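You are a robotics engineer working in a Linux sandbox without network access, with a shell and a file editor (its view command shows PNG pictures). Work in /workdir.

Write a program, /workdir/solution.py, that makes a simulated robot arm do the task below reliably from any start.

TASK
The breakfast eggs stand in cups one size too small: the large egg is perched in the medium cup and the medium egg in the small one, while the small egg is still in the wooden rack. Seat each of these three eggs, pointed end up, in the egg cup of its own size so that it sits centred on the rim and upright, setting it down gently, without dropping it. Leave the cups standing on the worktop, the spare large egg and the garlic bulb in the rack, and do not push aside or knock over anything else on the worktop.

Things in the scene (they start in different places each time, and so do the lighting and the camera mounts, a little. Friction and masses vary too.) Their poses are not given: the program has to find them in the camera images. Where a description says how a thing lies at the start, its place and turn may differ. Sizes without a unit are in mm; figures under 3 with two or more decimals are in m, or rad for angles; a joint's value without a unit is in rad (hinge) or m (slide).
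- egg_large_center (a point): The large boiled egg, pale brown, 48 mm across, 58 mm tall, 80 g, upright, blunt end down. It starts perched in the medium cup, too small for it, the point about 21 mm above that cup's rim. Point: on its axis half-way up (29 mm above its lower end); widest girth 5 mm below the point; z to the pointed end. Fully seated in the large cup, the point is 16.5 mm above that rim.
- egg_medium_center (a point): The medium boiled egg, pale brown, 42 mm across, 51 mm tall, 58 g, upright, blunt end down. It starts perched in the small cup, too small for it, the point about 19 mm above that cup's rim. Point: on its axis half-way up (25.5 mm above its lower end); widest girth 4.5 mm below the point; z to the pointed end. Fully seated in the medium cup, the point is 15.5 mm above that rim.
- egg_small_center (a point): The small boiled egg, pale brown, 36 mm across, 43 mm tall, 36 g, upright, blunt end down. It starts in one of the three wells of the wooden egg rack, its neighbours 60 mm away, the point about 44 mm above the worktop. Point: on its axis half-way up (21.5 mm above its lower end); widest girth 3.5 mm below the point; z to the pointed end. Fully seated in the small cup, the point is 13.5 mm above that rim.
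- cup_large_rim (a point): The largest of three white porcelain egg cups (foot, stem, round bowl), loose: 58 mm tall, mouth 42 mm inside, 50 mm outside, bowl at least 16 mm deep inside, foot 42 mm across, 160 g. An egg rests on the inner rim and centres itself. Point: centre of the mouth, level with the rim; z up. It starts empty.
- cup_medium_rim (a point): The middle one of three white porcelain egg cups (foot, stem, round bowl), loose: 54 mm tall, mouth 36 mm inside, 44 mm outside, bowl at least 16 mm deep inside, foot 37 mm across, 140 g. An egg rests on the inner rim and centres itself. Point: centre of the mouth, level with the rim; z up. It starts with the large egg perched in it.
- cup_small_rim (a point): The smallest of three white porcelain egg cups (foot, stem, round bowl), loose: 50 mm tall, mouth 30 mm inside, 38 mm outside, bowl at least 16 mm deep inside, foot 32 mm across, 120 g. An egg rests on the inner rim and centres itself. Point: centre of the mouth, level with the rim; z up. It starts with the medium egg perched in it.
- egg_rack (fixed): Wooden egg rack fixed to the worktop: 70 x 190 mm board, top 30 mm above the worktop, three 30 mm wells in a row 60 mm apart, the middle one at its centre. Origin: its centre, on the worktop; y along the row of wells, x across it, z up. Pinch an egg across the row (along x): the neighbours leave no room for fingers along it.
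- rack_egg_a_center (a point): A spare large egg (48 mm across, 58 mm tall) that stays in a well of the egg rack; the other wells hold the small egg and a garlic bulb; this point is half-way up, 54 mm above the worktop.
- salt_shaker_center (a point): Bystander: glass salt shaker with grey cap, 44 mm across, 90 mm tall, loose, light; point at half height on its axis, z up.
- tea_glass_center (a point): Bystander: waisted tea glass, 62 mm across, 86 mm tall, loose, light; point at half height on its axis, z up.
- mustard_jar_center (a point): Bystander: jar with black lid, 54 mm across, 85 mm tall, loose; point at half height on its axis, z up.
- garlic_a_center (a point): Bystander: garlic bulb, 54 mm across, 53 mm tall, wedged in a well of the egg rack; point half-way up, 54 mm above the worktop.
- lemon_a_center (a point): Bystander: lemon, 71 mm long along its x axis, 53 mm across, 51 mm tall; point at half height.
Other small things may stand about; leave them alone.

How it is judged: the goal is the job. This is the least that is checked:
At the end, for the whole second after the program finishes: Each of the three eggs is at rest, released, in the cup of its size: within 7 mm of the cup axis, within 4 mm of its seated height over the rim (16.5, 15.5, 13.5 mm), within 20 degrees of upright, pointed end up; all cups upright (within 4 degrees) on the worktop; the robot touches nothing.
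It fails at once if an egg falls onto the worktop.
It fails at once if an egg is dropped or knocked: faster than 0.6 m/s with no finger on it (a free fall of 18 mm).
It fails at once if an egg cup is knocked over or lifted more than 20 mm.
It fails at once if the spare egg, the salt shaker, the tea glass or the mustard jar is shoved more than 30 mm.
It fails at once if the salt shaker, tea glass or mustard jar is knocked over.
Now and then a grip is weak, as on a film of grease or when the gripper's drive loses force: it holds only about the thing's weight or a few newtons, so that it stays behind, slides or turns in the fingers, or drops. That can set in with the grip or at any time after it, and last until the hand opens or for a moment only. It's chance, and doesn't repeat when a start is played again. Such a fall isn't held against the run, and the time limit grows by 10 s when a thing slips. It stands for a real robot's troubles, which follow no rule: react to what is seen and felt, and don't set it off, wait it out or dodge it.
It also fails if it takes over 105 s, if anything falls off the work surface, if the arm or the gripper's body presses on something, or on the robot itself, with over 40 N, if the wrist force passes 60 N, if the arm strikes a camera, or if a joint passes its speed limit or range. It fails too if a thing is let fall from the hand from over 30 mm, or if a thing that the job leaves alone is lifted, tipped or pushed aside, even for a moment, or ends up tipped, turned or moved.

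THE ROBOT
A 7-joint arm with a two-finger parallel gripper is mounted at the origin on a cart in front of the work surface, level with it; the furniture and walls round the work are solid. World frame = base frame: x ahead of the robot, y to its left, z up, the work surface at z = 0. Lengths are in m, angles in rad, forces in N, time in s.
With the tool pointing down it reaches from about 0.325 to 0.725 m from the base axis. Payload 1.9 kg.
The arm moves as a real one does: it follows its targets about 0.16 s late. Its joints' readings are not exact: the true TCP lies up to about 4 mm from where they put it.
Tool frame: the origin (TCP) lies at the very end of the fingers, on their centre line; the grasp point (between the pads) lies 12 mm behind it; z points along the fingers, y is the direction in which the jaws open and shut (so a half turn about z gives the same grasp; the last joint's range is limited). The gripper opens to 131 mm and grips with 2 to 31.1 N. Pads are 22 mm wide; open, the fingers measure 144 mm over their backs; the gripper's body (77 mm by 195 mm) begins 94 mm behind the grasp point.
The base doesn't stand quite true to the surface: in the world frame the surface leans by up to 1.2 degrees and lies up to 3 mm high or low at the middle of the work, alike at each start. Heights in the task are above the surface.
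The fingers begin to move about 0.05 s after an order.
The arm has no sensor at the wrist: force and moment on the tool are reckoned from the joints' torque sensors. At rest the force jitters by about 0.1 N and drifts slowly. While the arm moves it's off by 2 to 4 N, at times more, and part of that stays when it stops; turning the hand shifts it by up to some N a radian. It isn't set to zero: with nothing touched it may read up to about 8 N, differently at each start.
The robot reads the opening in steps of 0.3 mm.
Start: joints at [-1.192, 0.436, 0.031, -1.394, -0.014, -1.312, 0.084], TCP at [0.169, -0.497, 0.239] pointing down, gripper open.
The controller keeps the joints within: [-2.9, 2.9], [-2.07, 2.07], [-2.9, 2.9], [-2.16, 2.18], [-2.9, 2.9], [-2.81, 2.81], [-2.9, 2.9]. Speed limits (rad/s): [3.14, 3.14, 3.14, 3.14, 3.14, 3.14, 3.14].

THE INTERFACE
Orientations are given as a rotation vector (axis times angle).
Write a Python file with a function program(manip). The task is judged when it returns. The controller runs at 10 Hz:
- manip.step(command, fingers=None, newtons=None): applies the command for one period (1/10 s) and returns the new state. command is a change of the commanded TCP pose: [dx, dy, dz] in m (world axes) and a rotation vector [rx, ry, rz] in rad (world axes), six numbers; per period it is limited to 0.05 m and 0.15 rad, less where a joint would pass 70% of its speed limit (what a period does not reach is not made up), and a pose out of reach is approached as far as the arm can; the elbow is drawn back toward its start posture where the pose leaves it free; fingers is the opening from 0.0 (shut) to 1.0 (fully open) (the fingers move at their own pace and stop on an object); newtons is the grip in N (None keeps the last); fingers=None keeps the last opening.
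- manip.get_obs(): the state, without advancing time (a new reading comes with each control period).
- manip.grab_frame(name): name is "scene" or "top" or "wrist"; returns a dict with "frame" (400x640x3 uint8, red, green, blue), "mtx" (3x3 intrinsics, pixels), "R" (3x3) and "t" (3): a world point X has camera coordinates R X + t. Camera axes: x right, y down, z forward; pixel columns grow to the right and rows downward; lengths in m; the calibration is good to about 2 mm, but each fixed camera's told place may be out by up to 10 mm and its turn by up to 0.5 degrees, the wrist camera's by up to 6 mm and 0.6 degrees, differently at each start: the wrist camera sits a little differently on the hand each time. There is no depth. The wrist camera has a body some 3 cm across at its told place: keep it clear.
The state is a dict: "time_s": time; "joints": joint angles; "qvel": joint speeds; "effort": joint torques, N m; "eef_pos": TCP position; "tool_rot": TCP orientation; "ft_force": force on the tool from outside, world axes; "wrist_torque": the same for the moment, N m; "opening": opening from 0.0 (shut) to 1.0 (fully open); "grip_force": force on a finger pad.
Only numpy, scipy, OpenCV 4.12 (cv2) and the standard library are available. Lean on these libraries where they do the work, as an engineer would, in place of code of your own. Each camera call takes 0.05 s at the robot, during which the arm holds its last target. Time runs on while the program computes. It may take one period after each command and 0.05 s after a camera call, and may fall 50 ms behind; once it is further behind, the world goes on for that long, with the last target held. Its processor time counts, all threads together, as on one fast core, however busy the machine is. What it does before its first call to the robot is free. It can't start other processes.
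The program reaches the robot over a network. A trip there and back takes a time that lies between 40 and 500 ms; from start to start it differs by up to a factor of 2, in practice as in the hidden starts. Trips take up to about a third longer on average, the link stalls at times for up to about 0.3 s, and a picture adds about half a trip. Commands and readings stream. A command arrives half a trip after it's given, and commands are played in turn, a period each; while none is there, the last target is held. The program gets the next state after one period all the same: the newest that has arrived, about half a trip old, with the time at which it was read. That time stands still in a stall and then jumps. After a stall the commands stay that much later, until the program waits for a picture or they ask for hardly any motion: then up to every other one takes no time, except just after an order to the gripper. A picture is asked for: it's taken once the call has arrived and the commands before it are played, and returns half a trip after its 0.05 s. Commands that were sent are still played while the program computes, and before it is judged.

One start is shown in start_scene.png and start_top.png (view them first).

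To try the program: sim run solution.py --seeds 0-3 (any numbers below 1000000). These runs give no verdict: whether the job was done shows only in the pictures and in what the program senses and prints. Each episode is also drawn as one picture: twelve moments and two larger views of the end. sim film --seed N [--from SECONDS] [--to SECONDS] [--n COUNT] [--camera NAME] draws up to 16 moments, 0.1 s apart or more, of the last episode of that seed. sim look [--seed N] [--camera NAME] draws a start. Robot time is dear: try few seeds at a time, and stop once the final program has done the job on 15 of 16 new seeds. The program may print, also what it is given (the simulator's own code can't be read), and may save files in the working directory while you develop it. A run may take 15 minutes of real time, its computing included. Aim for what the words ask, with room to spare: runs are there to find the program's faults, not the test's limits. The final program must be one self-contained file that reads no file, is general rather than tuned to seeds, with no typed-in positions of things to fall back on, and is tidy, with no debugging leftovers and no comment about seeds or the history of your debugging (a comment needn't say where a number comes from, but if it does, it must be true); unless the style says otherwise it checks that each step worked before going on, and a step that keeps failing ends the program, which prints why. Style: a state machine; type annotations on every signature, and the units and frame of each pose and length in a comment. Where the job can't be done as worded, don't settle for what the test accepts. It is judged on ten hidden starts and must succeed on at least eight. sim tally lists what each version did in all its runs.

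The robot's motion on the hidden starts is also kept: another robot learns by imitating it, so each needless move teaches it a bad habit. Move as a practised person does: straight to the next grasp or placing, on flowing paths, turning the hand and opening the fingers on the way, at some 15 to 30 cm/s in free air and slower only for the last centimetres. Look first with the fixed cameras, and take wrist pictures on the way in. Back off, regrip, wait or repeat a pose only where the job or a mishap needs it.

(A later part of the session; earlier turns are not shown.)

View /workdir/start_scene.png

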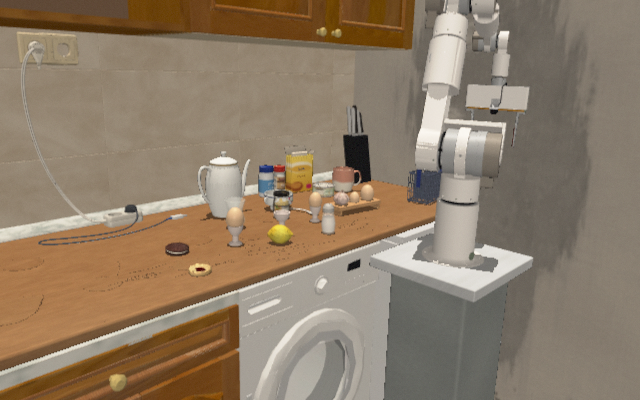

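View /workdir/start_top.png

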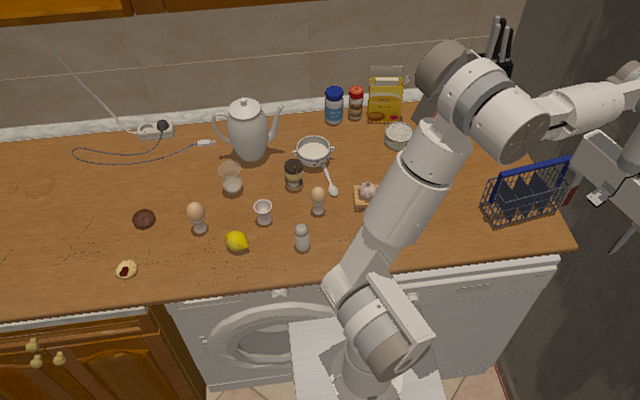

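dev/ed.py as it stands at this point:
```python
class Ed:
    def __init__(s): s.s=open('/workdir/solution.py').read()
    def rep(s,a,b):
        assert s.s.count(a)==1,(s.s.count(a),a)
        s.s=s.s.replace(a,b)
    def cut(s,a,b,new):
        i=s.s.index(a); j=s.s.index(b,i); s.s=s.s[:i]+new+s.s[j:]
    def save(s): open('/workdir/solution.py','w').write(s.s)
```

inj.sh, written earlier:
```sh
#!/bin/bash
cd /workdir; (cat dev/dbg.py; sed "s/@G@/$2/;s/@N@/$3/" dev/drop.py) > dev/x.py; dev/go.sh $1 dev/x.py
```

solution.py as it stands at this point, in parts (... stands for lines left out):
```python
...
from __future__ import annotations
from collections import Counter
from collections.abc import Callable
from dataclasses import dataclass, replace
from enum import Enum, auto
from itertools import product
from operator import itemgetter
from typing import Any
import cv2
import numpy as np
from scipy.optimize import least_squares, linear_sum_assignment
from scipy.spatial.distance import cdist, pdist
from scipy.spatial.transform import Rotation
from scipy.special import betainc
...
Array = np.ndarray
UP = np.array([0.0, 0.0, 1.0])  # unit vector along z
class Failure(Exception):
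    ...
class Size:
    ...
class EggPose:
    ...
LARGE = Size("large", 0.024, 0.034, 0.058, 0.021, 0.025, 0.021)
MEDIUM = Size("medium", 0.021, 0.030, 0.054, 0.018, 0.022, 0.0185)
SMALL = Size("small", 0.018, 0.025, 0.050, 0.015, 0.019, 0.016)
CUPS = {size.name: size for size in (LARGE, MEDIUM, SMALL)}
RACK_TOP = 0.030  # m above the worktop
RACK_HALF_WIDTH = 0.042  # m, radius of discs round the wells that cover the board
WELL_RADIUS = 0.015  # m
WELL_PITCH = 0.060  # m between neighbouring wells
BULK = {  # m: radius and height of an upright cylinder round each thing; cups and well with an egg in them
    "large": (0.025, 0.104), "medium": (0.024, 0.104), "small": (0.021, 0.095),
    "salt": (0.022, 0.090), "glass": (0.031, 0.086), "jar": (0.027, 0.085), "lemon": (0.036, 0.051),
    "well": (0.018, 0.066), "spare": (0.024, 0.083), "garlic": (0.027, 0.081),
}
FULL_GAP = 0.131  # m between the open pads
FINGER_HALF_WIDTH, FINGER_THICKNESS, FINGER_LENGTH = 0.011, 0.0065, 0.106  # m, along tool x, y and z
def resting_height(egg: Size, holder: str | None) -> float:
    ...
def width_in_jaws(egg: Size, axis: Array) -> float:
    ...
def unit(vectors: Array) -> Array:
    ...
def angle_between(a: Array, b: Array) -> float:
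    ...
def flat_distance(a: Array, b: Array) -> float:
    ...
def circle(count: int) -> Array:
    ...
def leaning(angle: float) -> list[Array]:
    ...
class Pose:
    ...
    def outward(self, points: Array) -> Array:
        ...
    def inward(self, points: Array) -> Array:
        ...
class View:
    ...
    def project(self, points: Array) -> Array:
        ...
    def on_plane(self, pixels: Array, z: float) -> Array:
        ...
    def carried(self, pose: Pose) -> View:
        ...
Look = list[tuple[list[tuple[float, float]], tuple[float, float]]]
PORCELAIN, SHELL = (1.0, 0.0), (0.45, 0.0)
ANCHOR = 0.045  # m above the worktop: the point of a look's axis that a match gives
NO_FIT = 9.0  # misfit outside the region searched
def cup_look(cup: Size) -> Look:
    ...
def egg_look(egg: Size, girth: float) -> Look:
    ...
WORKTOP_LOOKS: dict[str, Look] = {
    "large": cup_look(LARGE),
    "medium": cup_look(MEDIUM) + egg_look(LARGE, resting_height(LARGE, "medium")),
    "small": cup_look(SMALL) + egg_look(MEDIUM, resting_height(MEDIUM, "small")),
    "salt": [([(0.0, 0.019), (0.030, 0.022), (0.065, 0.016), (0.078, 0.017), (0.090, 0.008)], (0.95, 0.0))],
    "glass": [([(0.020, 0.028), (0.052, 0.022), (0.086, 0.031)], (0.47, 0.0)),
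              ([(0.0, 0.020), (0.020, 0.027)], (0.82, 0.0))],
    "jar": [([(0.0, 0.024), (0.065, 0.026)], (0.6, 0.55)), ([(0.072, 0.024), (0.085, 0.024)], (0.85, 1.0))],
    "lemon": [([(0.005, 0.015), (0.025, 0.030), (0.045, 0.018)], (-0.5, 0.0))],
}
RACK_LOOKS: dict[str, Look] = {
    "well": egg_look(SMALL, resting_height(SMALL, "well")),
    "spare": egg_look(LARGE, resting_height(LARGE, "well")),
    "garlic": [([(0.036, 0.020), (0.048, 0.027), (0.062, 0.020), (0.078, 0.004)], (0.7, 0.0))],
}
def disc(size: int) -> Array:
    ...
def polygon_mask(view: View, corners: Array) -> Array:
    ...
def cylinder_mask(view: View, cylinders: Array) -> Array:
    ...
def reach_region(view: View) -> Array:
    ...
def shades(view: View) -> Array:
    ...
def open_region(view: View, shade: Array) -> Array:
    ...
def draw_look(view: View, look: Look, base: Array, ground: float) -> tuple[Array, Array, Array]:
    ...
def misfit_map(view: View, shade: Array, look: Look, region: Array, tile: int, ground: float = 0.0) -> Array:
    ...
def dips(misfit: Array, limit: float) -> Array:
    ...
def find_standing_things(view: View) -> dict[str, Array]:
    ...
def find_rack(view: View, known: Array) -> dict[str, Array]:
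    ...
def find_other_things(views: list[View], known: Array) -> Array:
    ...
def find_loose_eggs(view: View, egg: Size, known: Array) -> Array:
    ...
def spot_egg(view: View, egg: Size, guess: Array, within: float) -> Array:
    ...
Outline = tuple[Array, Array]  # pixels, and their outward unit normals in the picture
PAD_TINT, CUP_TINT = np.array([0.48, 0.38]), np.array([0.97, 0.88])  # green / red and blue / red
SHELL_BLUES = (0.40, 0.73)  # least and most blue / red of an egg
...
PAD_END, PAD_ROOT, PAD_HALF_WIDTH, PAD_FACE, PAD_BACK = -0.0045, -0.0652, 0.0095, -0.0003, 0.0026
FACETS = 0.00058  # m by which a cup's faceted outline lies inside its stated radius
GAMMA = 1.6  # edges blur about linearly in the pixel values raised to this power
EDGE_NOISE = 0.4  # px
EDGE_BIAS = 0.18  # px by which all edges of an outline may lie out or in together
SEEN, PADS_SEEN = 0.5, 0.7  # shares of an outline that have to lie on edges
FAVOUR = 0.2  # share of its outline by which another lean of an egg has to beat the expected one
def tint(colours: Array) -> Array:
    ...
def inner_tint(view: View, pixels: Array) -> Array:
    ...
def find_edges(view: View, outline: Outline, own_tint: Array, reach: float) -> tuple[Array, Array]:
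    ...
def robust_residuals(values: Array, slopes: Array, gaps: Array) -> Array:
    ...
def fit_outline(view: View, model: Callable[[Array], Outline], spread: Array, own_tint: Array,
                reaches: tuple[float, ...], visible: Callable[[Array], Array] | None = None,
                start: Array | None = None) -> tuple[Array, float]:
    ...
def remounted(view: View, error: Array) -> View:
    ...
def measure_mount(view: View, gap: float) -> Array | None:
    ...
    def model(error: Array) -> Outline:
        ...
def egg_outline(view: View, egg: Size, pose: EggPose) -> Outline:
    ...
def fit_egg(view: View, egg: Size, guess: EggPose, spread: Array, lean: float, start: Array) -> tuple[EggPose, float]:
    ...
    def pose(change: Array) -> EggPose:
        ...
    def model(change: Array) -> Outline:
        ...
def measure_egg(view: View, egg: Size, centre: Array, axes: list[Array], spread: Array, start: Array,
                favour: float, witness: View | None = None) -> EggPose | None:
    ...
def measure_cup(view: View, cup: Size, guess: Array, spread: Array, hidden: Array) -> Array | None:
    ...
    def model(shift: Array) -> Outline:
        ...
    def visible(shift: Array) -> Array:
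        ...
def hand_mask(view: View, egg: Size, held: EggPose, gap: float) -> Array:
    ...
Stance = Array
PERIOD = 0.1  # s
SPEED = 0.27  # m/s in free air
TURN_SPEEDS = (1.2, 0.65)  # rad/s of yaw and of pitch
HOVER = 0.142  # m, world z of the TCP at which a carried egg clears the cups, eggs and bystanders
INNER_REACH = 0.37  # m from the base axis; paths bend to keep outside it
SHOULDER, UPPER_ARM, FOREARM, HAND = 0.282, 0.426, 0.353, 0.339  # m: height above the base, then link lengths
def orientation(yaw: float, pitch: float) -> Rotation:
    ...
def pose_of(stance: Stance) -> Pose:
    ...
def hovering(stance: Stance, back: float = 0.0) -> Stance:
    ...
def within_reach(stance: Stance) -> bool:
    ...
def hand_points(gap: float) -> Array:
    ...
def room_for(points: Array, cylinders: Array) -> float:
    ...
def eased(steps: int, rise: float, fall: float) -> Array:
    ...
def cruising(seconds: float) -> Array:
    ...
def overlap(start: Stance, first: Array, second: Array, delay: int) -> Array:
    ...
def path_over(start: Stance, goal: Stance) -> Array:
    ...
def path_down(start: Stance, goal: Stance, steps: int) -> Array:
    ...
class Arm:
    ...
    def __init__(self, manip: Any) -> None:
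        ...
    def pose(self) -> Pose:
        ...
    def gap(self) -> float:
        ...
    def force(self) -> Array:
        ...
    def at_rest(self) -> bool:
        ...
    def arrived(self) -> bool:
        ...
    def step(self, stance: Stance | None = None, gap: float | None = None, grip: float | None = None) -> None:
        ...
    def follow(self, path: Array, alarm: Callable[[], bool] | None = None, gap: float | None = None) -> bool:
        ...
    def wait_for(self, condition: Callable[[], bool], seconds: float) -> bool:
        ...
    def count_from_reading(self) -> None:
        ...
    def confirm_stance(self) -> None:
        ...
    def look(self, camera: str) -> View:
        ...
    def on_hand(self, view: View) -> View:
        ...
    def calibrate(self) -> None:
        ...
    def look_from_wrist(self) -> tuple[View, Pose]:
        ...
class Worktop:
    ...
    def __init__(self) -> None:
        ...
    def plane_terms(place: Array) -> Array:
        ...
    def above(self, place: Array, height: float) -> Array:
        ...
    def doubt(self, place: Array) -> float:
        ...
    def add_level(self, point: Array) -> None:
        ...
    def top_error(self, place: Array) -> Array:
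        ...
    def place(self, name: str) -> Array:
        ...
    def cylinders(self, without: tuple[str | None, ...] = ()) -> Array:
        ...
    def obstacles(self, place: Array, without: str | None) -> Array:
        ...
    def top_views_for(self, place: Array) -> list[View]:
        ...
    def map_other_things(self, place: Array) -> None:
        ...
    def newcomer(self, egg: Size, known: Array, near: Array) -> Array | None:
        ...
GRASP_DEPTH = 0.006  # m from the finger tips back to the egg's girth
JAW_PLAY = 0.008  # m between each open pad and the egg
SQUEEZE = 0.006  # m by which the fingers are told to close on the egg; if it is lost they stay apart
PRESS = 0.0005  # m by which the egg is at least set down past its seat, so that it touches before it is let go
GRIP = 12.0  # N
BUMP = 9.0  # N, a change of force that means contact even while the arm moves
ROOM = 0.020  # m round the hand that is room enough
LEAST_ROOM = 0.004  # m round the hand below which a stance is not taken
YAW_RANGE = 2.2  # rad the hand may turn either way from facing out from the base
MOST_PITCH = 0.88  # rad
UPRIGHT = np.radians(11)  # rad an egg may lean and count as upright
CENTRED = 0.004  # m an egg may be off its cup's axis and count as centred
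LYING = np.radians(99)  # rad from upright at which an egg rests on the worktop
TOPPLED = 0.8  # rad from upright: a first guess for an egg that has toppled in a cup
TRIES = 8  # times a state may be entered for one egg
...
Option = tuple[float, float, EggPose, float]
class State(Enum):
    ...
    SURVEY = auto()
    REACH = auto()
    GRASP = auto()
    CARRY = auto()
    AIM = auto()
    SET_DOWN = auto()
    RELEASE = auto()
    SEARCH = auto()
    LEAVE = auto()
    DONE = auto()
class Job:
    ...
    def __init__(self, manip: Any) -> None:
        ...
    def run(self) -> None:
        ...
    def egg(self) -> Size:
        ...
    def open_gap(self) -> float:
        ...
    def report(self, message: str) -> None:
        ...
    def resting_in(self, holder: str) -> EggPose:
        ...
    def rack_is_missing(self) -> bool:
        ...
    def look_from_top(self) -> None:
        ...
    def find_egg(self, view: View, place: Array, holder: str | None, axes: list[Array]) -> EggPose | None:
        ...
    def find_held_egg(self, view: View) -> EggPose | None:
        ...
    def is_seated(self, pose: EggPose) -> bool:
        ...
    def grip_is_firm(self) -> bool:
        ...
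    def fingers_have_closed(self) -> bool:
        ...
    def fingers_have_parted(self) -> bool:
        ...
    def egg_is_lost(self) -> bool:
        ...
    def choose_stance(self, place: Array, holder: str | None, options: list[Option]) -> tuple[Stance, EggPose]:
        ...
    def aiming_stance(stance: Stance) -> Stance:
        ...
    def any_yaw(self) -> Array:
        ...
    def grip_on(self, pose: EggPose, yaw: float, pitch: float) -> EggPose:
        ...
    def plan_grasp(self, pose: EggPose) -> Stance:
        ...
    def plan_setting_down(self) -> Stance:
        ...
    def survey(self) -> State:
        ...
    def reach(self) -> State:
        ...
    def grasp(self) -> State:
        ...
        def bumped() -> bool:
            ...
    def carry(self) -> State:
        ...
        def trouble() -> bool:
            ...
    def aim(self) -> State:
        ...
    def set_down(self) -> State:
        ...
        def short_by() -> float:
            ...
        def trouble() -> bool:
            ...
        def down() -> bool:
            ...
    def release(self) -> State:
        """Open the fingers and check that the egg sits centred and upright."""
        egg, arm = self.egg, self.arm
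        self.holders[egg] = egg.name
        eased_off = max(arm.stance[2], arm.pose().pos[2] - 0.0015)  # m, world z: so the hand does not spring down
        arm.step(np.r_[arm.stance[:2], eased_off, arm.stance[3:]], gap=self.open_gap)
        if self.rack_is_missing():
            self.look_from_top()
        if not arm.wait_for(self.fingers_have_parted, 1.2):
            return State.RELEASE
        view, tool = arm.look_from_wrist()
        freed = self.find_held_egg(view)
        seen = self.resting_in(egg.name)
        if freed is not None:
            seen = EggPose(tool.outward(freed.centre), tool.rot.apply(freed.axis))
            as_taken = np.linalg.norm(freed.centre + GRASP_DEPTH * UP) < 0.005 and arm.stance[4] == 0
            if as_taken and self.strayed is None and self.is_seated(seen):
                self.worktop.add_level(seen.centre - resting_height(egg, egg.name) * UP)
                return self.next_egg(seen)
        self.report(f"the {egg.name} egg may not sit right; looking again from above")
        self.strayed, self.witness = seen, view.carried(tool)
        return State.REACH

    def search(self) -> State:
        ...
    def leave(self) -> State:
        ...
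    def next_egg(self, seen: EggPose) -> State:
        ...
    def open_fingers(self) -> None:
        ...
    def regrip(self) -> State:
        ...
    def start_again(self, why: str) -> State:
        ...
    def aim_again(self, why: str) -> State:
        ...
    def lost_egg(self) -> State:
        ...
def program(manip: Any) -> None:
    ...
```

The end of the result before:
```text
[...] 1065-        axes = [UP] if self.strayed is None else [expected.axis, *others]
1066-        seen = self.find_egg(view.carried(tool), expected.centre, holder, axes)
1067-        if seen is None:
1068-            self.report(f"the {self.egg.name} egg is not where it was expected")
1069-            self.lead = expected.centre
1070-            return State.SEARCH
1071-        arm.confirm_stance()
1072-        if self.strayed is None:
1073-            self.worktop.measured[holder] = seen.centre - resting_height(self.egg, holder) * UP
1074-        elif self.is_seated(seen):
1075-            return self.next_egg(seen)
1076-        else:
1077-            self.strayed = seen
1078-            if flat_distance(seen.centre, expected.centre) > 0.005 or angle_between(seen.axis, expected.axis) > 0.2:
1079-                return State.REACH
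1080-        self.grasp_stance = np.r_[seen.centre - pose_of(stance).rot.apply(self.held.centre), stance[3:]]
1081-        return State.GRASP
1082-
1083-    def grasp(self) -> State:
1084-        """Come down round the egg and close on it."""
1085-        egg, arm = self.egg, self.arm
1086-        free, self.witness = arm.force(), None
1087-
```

```bash
cd /workdir && python3 - <<'E'
import sys; sys.path.insert(0,'dev')
from ed import Ed
e=Ed()
e.rep("< 0.005 and arm.stance[4] == 0","< 0.005 and abs(arm.stance[4]) < 0.01")
e.save()
E
sed -i "/^_trace(Job,'leave'/d" dev/dbg.py; dev/inj.sh 17 2 11; dev/inj.sh 78 1 21
```

```text
seed 17: ran (48.86 s, 1.32 s of it while the program computed)
  peaks (forces smoothed over 0.04 s; joint_speed as a share of its limit): {'wrist_N': 8.41, 'joint_speed': 0.7}
  printed:
      1.1 s:   choose_stance [ 0.4776  0.0048  0.0639 -0.589   0.    ] room 0.062
      4.2 s:   find_egg medium EggPose(centre=array([0.4959, 0.0035, 0.0688]), axis=array([ 0.0044, -0.0199,  0.9998])) d=[ 0.0183 -0.0013 -0.001 ]
      5.7 s:   choose_stance [0.4745 0.3779 0.0636 0.0655 0.    ] room 0.046
      8.2 s:   find_held_egg EggPose(centre=array([-0.0001, -0.    , -0.0052]), axis=array([ 0.0081, -0.0022, -1.    ]))
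              cup moved [-0.0082  0.0035 -0.0001]
      9.6 s:   set_down State.RELEASE [ 0.001  -0.0008  0.0028]
     10.3 s:   find_held_egg EggPose(centre=array([ 0.0009,  0.0008, -0.0074]), axis=array([ 0.0058,  0.026 , -0.9996]))
     10.3 s: the large egg sits in its cup, 1.3 mm off its axis, leaning 2 degrees
     10.3 s:   choose_stance [0.4154 0.1742 0.0577 0.0655 0.    ] room 0.025
     12.2 s:   find_egg small EggPose(centre=array([0.4142, 0.1747, 0.0641]), axis=array([-0.0051, -0.0066,  1.    ])) d=[-0.0012  0.0006  0.0004]
     13.5 s:   choose_stance [0.4959 0.0035 0.0571 0.0655 0.    ] room 0.043
    INJECT 14.2333
     14.7 s: the medium egg has slipped from the fingers
     16.5 s:   find_egg medium None d=None
     16.5 s:   find_egg small None d=None
     16.5 s:   find_egg None EggPose(centre=array([0.4595, 0.1689, 0.0203]), axis=array([ 0.514 ,  0.8434, -0.1564])) d=[-0.0055 -0.0025  0.0004]
     16.5 s: the medium egg is found at [0.46  0.169 0.02 ] m
     16.5 s:   choose_stance [ 0.4618  0.1719  0.0153  0.2735 -0.    ] room 0.008
     17.9 s:   find_egg None EggPose(centre=array([0.4587, 0.1695, 0.02  ]), axis=array([ 0.5189,  0.8404, -0.1564])) d=[-0.0009  0.0005  0.    ]
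     19.7 s:   choose_stance [0.4974 0.0092 0.0612 0.928  0.704 ] room 0.034
     22.2 s:   find_held_egg EggPose(centre=array([-0.0039,  0.0019, -0.005 ]), axis=array([ 0.7406, -0.6585,  0.1334]))
              cup moved [ 0.0014 -0.004   0.0002]
     24.7 s:   set_down State.RELEASE [0.0015 0.0004 0.0024]
     25.4 s:   find_held_egg EggPose(centre=array([-0.0035,  0.0027, -0.0076]), axis=array([ 0.7343, -0.6593,  0.1617]))
     25.4 s: the medium egg may not sit right; looking again from above
     25.4 s:   choose_stance [ 0.4966 -0.0008  0.0591  1.7094 -0.352 ] room 0.026
     28.4 s:   find_egg medium EggPose(centre=array([0.4961, 0.0021, 0.0635]), axis=array([-0.1666,  0.9123,  0.3742])) d=[-0.0007  0.0039  0.0005]
     29.9 s:   choose_stance [0.498  0.0052 0.062  1.4476 0.8584] room 0.019
     32.9 s:   find_held_egg EggPose(centre=array([-0.0035, -0.    , -0.0052]), axis=array([ 0.7232, -0.0119, -0.6905]))
              cup moved [0.0006 0.0004 0.0002]
     34.8 s:   set_down State.RELEASE [-0.0001  0.0001  0.001 ]
     35.6 s:   find_held_egg EggPose(centre=array([-0.0031, -0.0005, -0.0059]), axis=array([ 0.7394, -0.0377, -0.6722]))
     35.6 s: the medium egg may not sit right; looking again from above
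     35.6 s:   choose_stance [ 0.4974 -0.0004  0.0569  0.6622  0.    ] room 0.049
     38.2 s:   find_egg medium EggPose(centre=array([0.4964, 0.0027, 0.0629]), axis=array([-0.023 , -0.0139,  0.9996])) d=[-0.0011  0.003  -0.0002]
     38.2 s: the medium egg sits in its cup, 3.2 mm off its axis, leaning 2 degrees
     38.2 s:   choose_stance [ 0.4757 -0.1634  0.0316 -1.12    0.    ] room 0.031
     40.6 s:   find_egg well EggPose(centre=array([ 0.4762, -0.1639,  0.0376]), axis=array([0.0537, 0.0173, 0.9984])) d=[ 0.0005 -0.0005 -0.    ]
     42.0 s:   choose_stance [ 0.4142  0.1747  0.0529 -0.2037  0.    ] room 0.029
     44.5 s:   find_held_egg EggPose(centre=array([ 0.0003, -0.0001, -0.0068]), axis=array([-0.0083,  0.0062, -0.9999]))
              cup moved [-0.0002  0.0006  0.0002]
     45.8 s:   set_down State.RELEASE [ 0.0004 -0.0003  0.0012]
     46.6 s:   find_held_egg EggPose(centre=array([ 0.0006,  0.0011, -0.0087]), axis=array([-0.0079, -0.0399, -0.9992]))
     46.6 s: the small egg sits in its cup, 1.0 mm off its axis, leaning 2 degrees
     47.3 s: all three eggs are seated
    WEAK []
    LOG /workdir/data/r_2198178.pkl
seed 17 drawn, picture: /workdir/pics/film_31_17.png
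1 run
seed 78: ran (30.17 s, 0.5 s of it while the program computed)
  peaks (forces smoothed over 0.04 s; joint_speed as a share of its limit): {'wrist_N': 28.09, 'joint_speed': 0.37}
  printed:
      0.9 s:   choose_stance [ 0.4447  0.0116  0.0639 -0.589   0.    ] room 0.062
      3.9 s:   find_egg medium EggPose(centre=array([0.4312, 0.0136, 0.0694]), axis=array([0.0053, 0.0075, 1.    ])) d=[-0.0135  0.002  -0.0005]
      5.2 s:   choose_stance [ 0.5147  0.2506  0.0636 -0.1963  0.    ] room 0.036
      7.3 s:   find_held_egg EggPose(centre=array([-0.0005, -0.0001, -0.005 ]), axis=array([ 0.0039, -0.0016, -1.    ]))
              cup moved [0.0015 0.001  0.0019]
    INJECT 7.6417
      8.1 s: the large egg has slipped from the fingers
      8.2 s:   set_down State.SEARCH [ 0.0001 -0.0001  0.0168]
     10.2 s:   find_egg large EggPose(centre=array([0.5156, 0.2524, 0.0686]), axis=array([ 0.1168, -0.0847,  0.9895])) d=[-0.0006  0.0008  0.0003]
     10.2 s: the large egg is found at [0.516 0.252 0.069] m
     10.2 s:   choose_stance [0.5159 0.2524 0.0627 0.3141 0.    ] room 0.050
     11.4 s:   find_egg large EggPose(centre=array([0.5148, 0.2522, 0.0678]), axis=array([ 0.1089, -0.0904,  0.9899])) d=[-0.0008 -0.0002 -0.0005]
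     11.4 s: the large egg sits in its cup, 1.5 mm off its axis, leaning 8 degrees
     11.4 s:   choose_stance [0.4199 0.3235 0.0573 0.3141 0.    ] room 0.035
     12.9 s:   find_egg small EggPose(centre=array([0.4152, 0.3211, 0.0647]), axis=array([-0.0144, -0.0269,  0.9995])) d=[-0.0047 -0.0024  0.0014]
     14.2 s:   choose_stance [0.4312 0.0136 0.0574 0.3141 0.    ] room 0.056
     16.5 s:   find_held_egg EggPose(centre=array([-0.0004, -0.0001, -0.0054]), axis=array([-0.0037,  0.0165, -0.9999]))
              cup moved [-0.0001 -0.0001  0.0004]
     17.8 s:   set_down State.RELEASE [-0.     -0.0006  0.0009]
     18.5 s:   find_held_egg EggPose(centre=array([-0.0018,  0.0005, -0.0063]), axis=array([-0.0096,  0.0149, -0.9998]))
     18.5 s: the medium egg sits in its cup, 1.0 mm off its axis, leaning 1 degrees
     18.5 s:   choose_stance [ 0.4042 -0.1933  0.0325 -1.5224  0.    ] room 0.030
     21.2 s:   find_egg well EggPose(centre=array([ 0.4056, -0.1923,  0.0381]), axis=array([ 0.005 , -0.0018,  1.    ])) d=[ 0.0014  0.001  -0.0004]
     22.6 s:   choose_stance [0.4152 0.3211 0.0533 0.0484 0.    ] room 0.028
     25.8 s:   find_held_egg EggPose(centre=array([ 0.    , -0.0002, -0.0065]), axis=array([-0.0326, -0.0057, -0.9995]))
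              cup moved [-0.0005  0.0004  0.0002]
     27.2 s:   set_down State.RELEASE [ 0.0002 -0.0007  0.0011]
     28.0 s:   find_held_egg EggPose(centre=array([ 0.0001,  0.0007, -0.0082]), axis=array([-0.0143,  0.0137, -0.9998]))
     28.0 s: the small egg sits in its cup, 1.0 mm off its axis, leaning 1 degrees
     28.7 s: all three eggs are seated
    WEAK [(8.2, 5.2)]
    LOG /workdir/data/r_2198948.pkl
seed 78 drawn, picture: /workdir/pics/film_32_78.png
1 run
```

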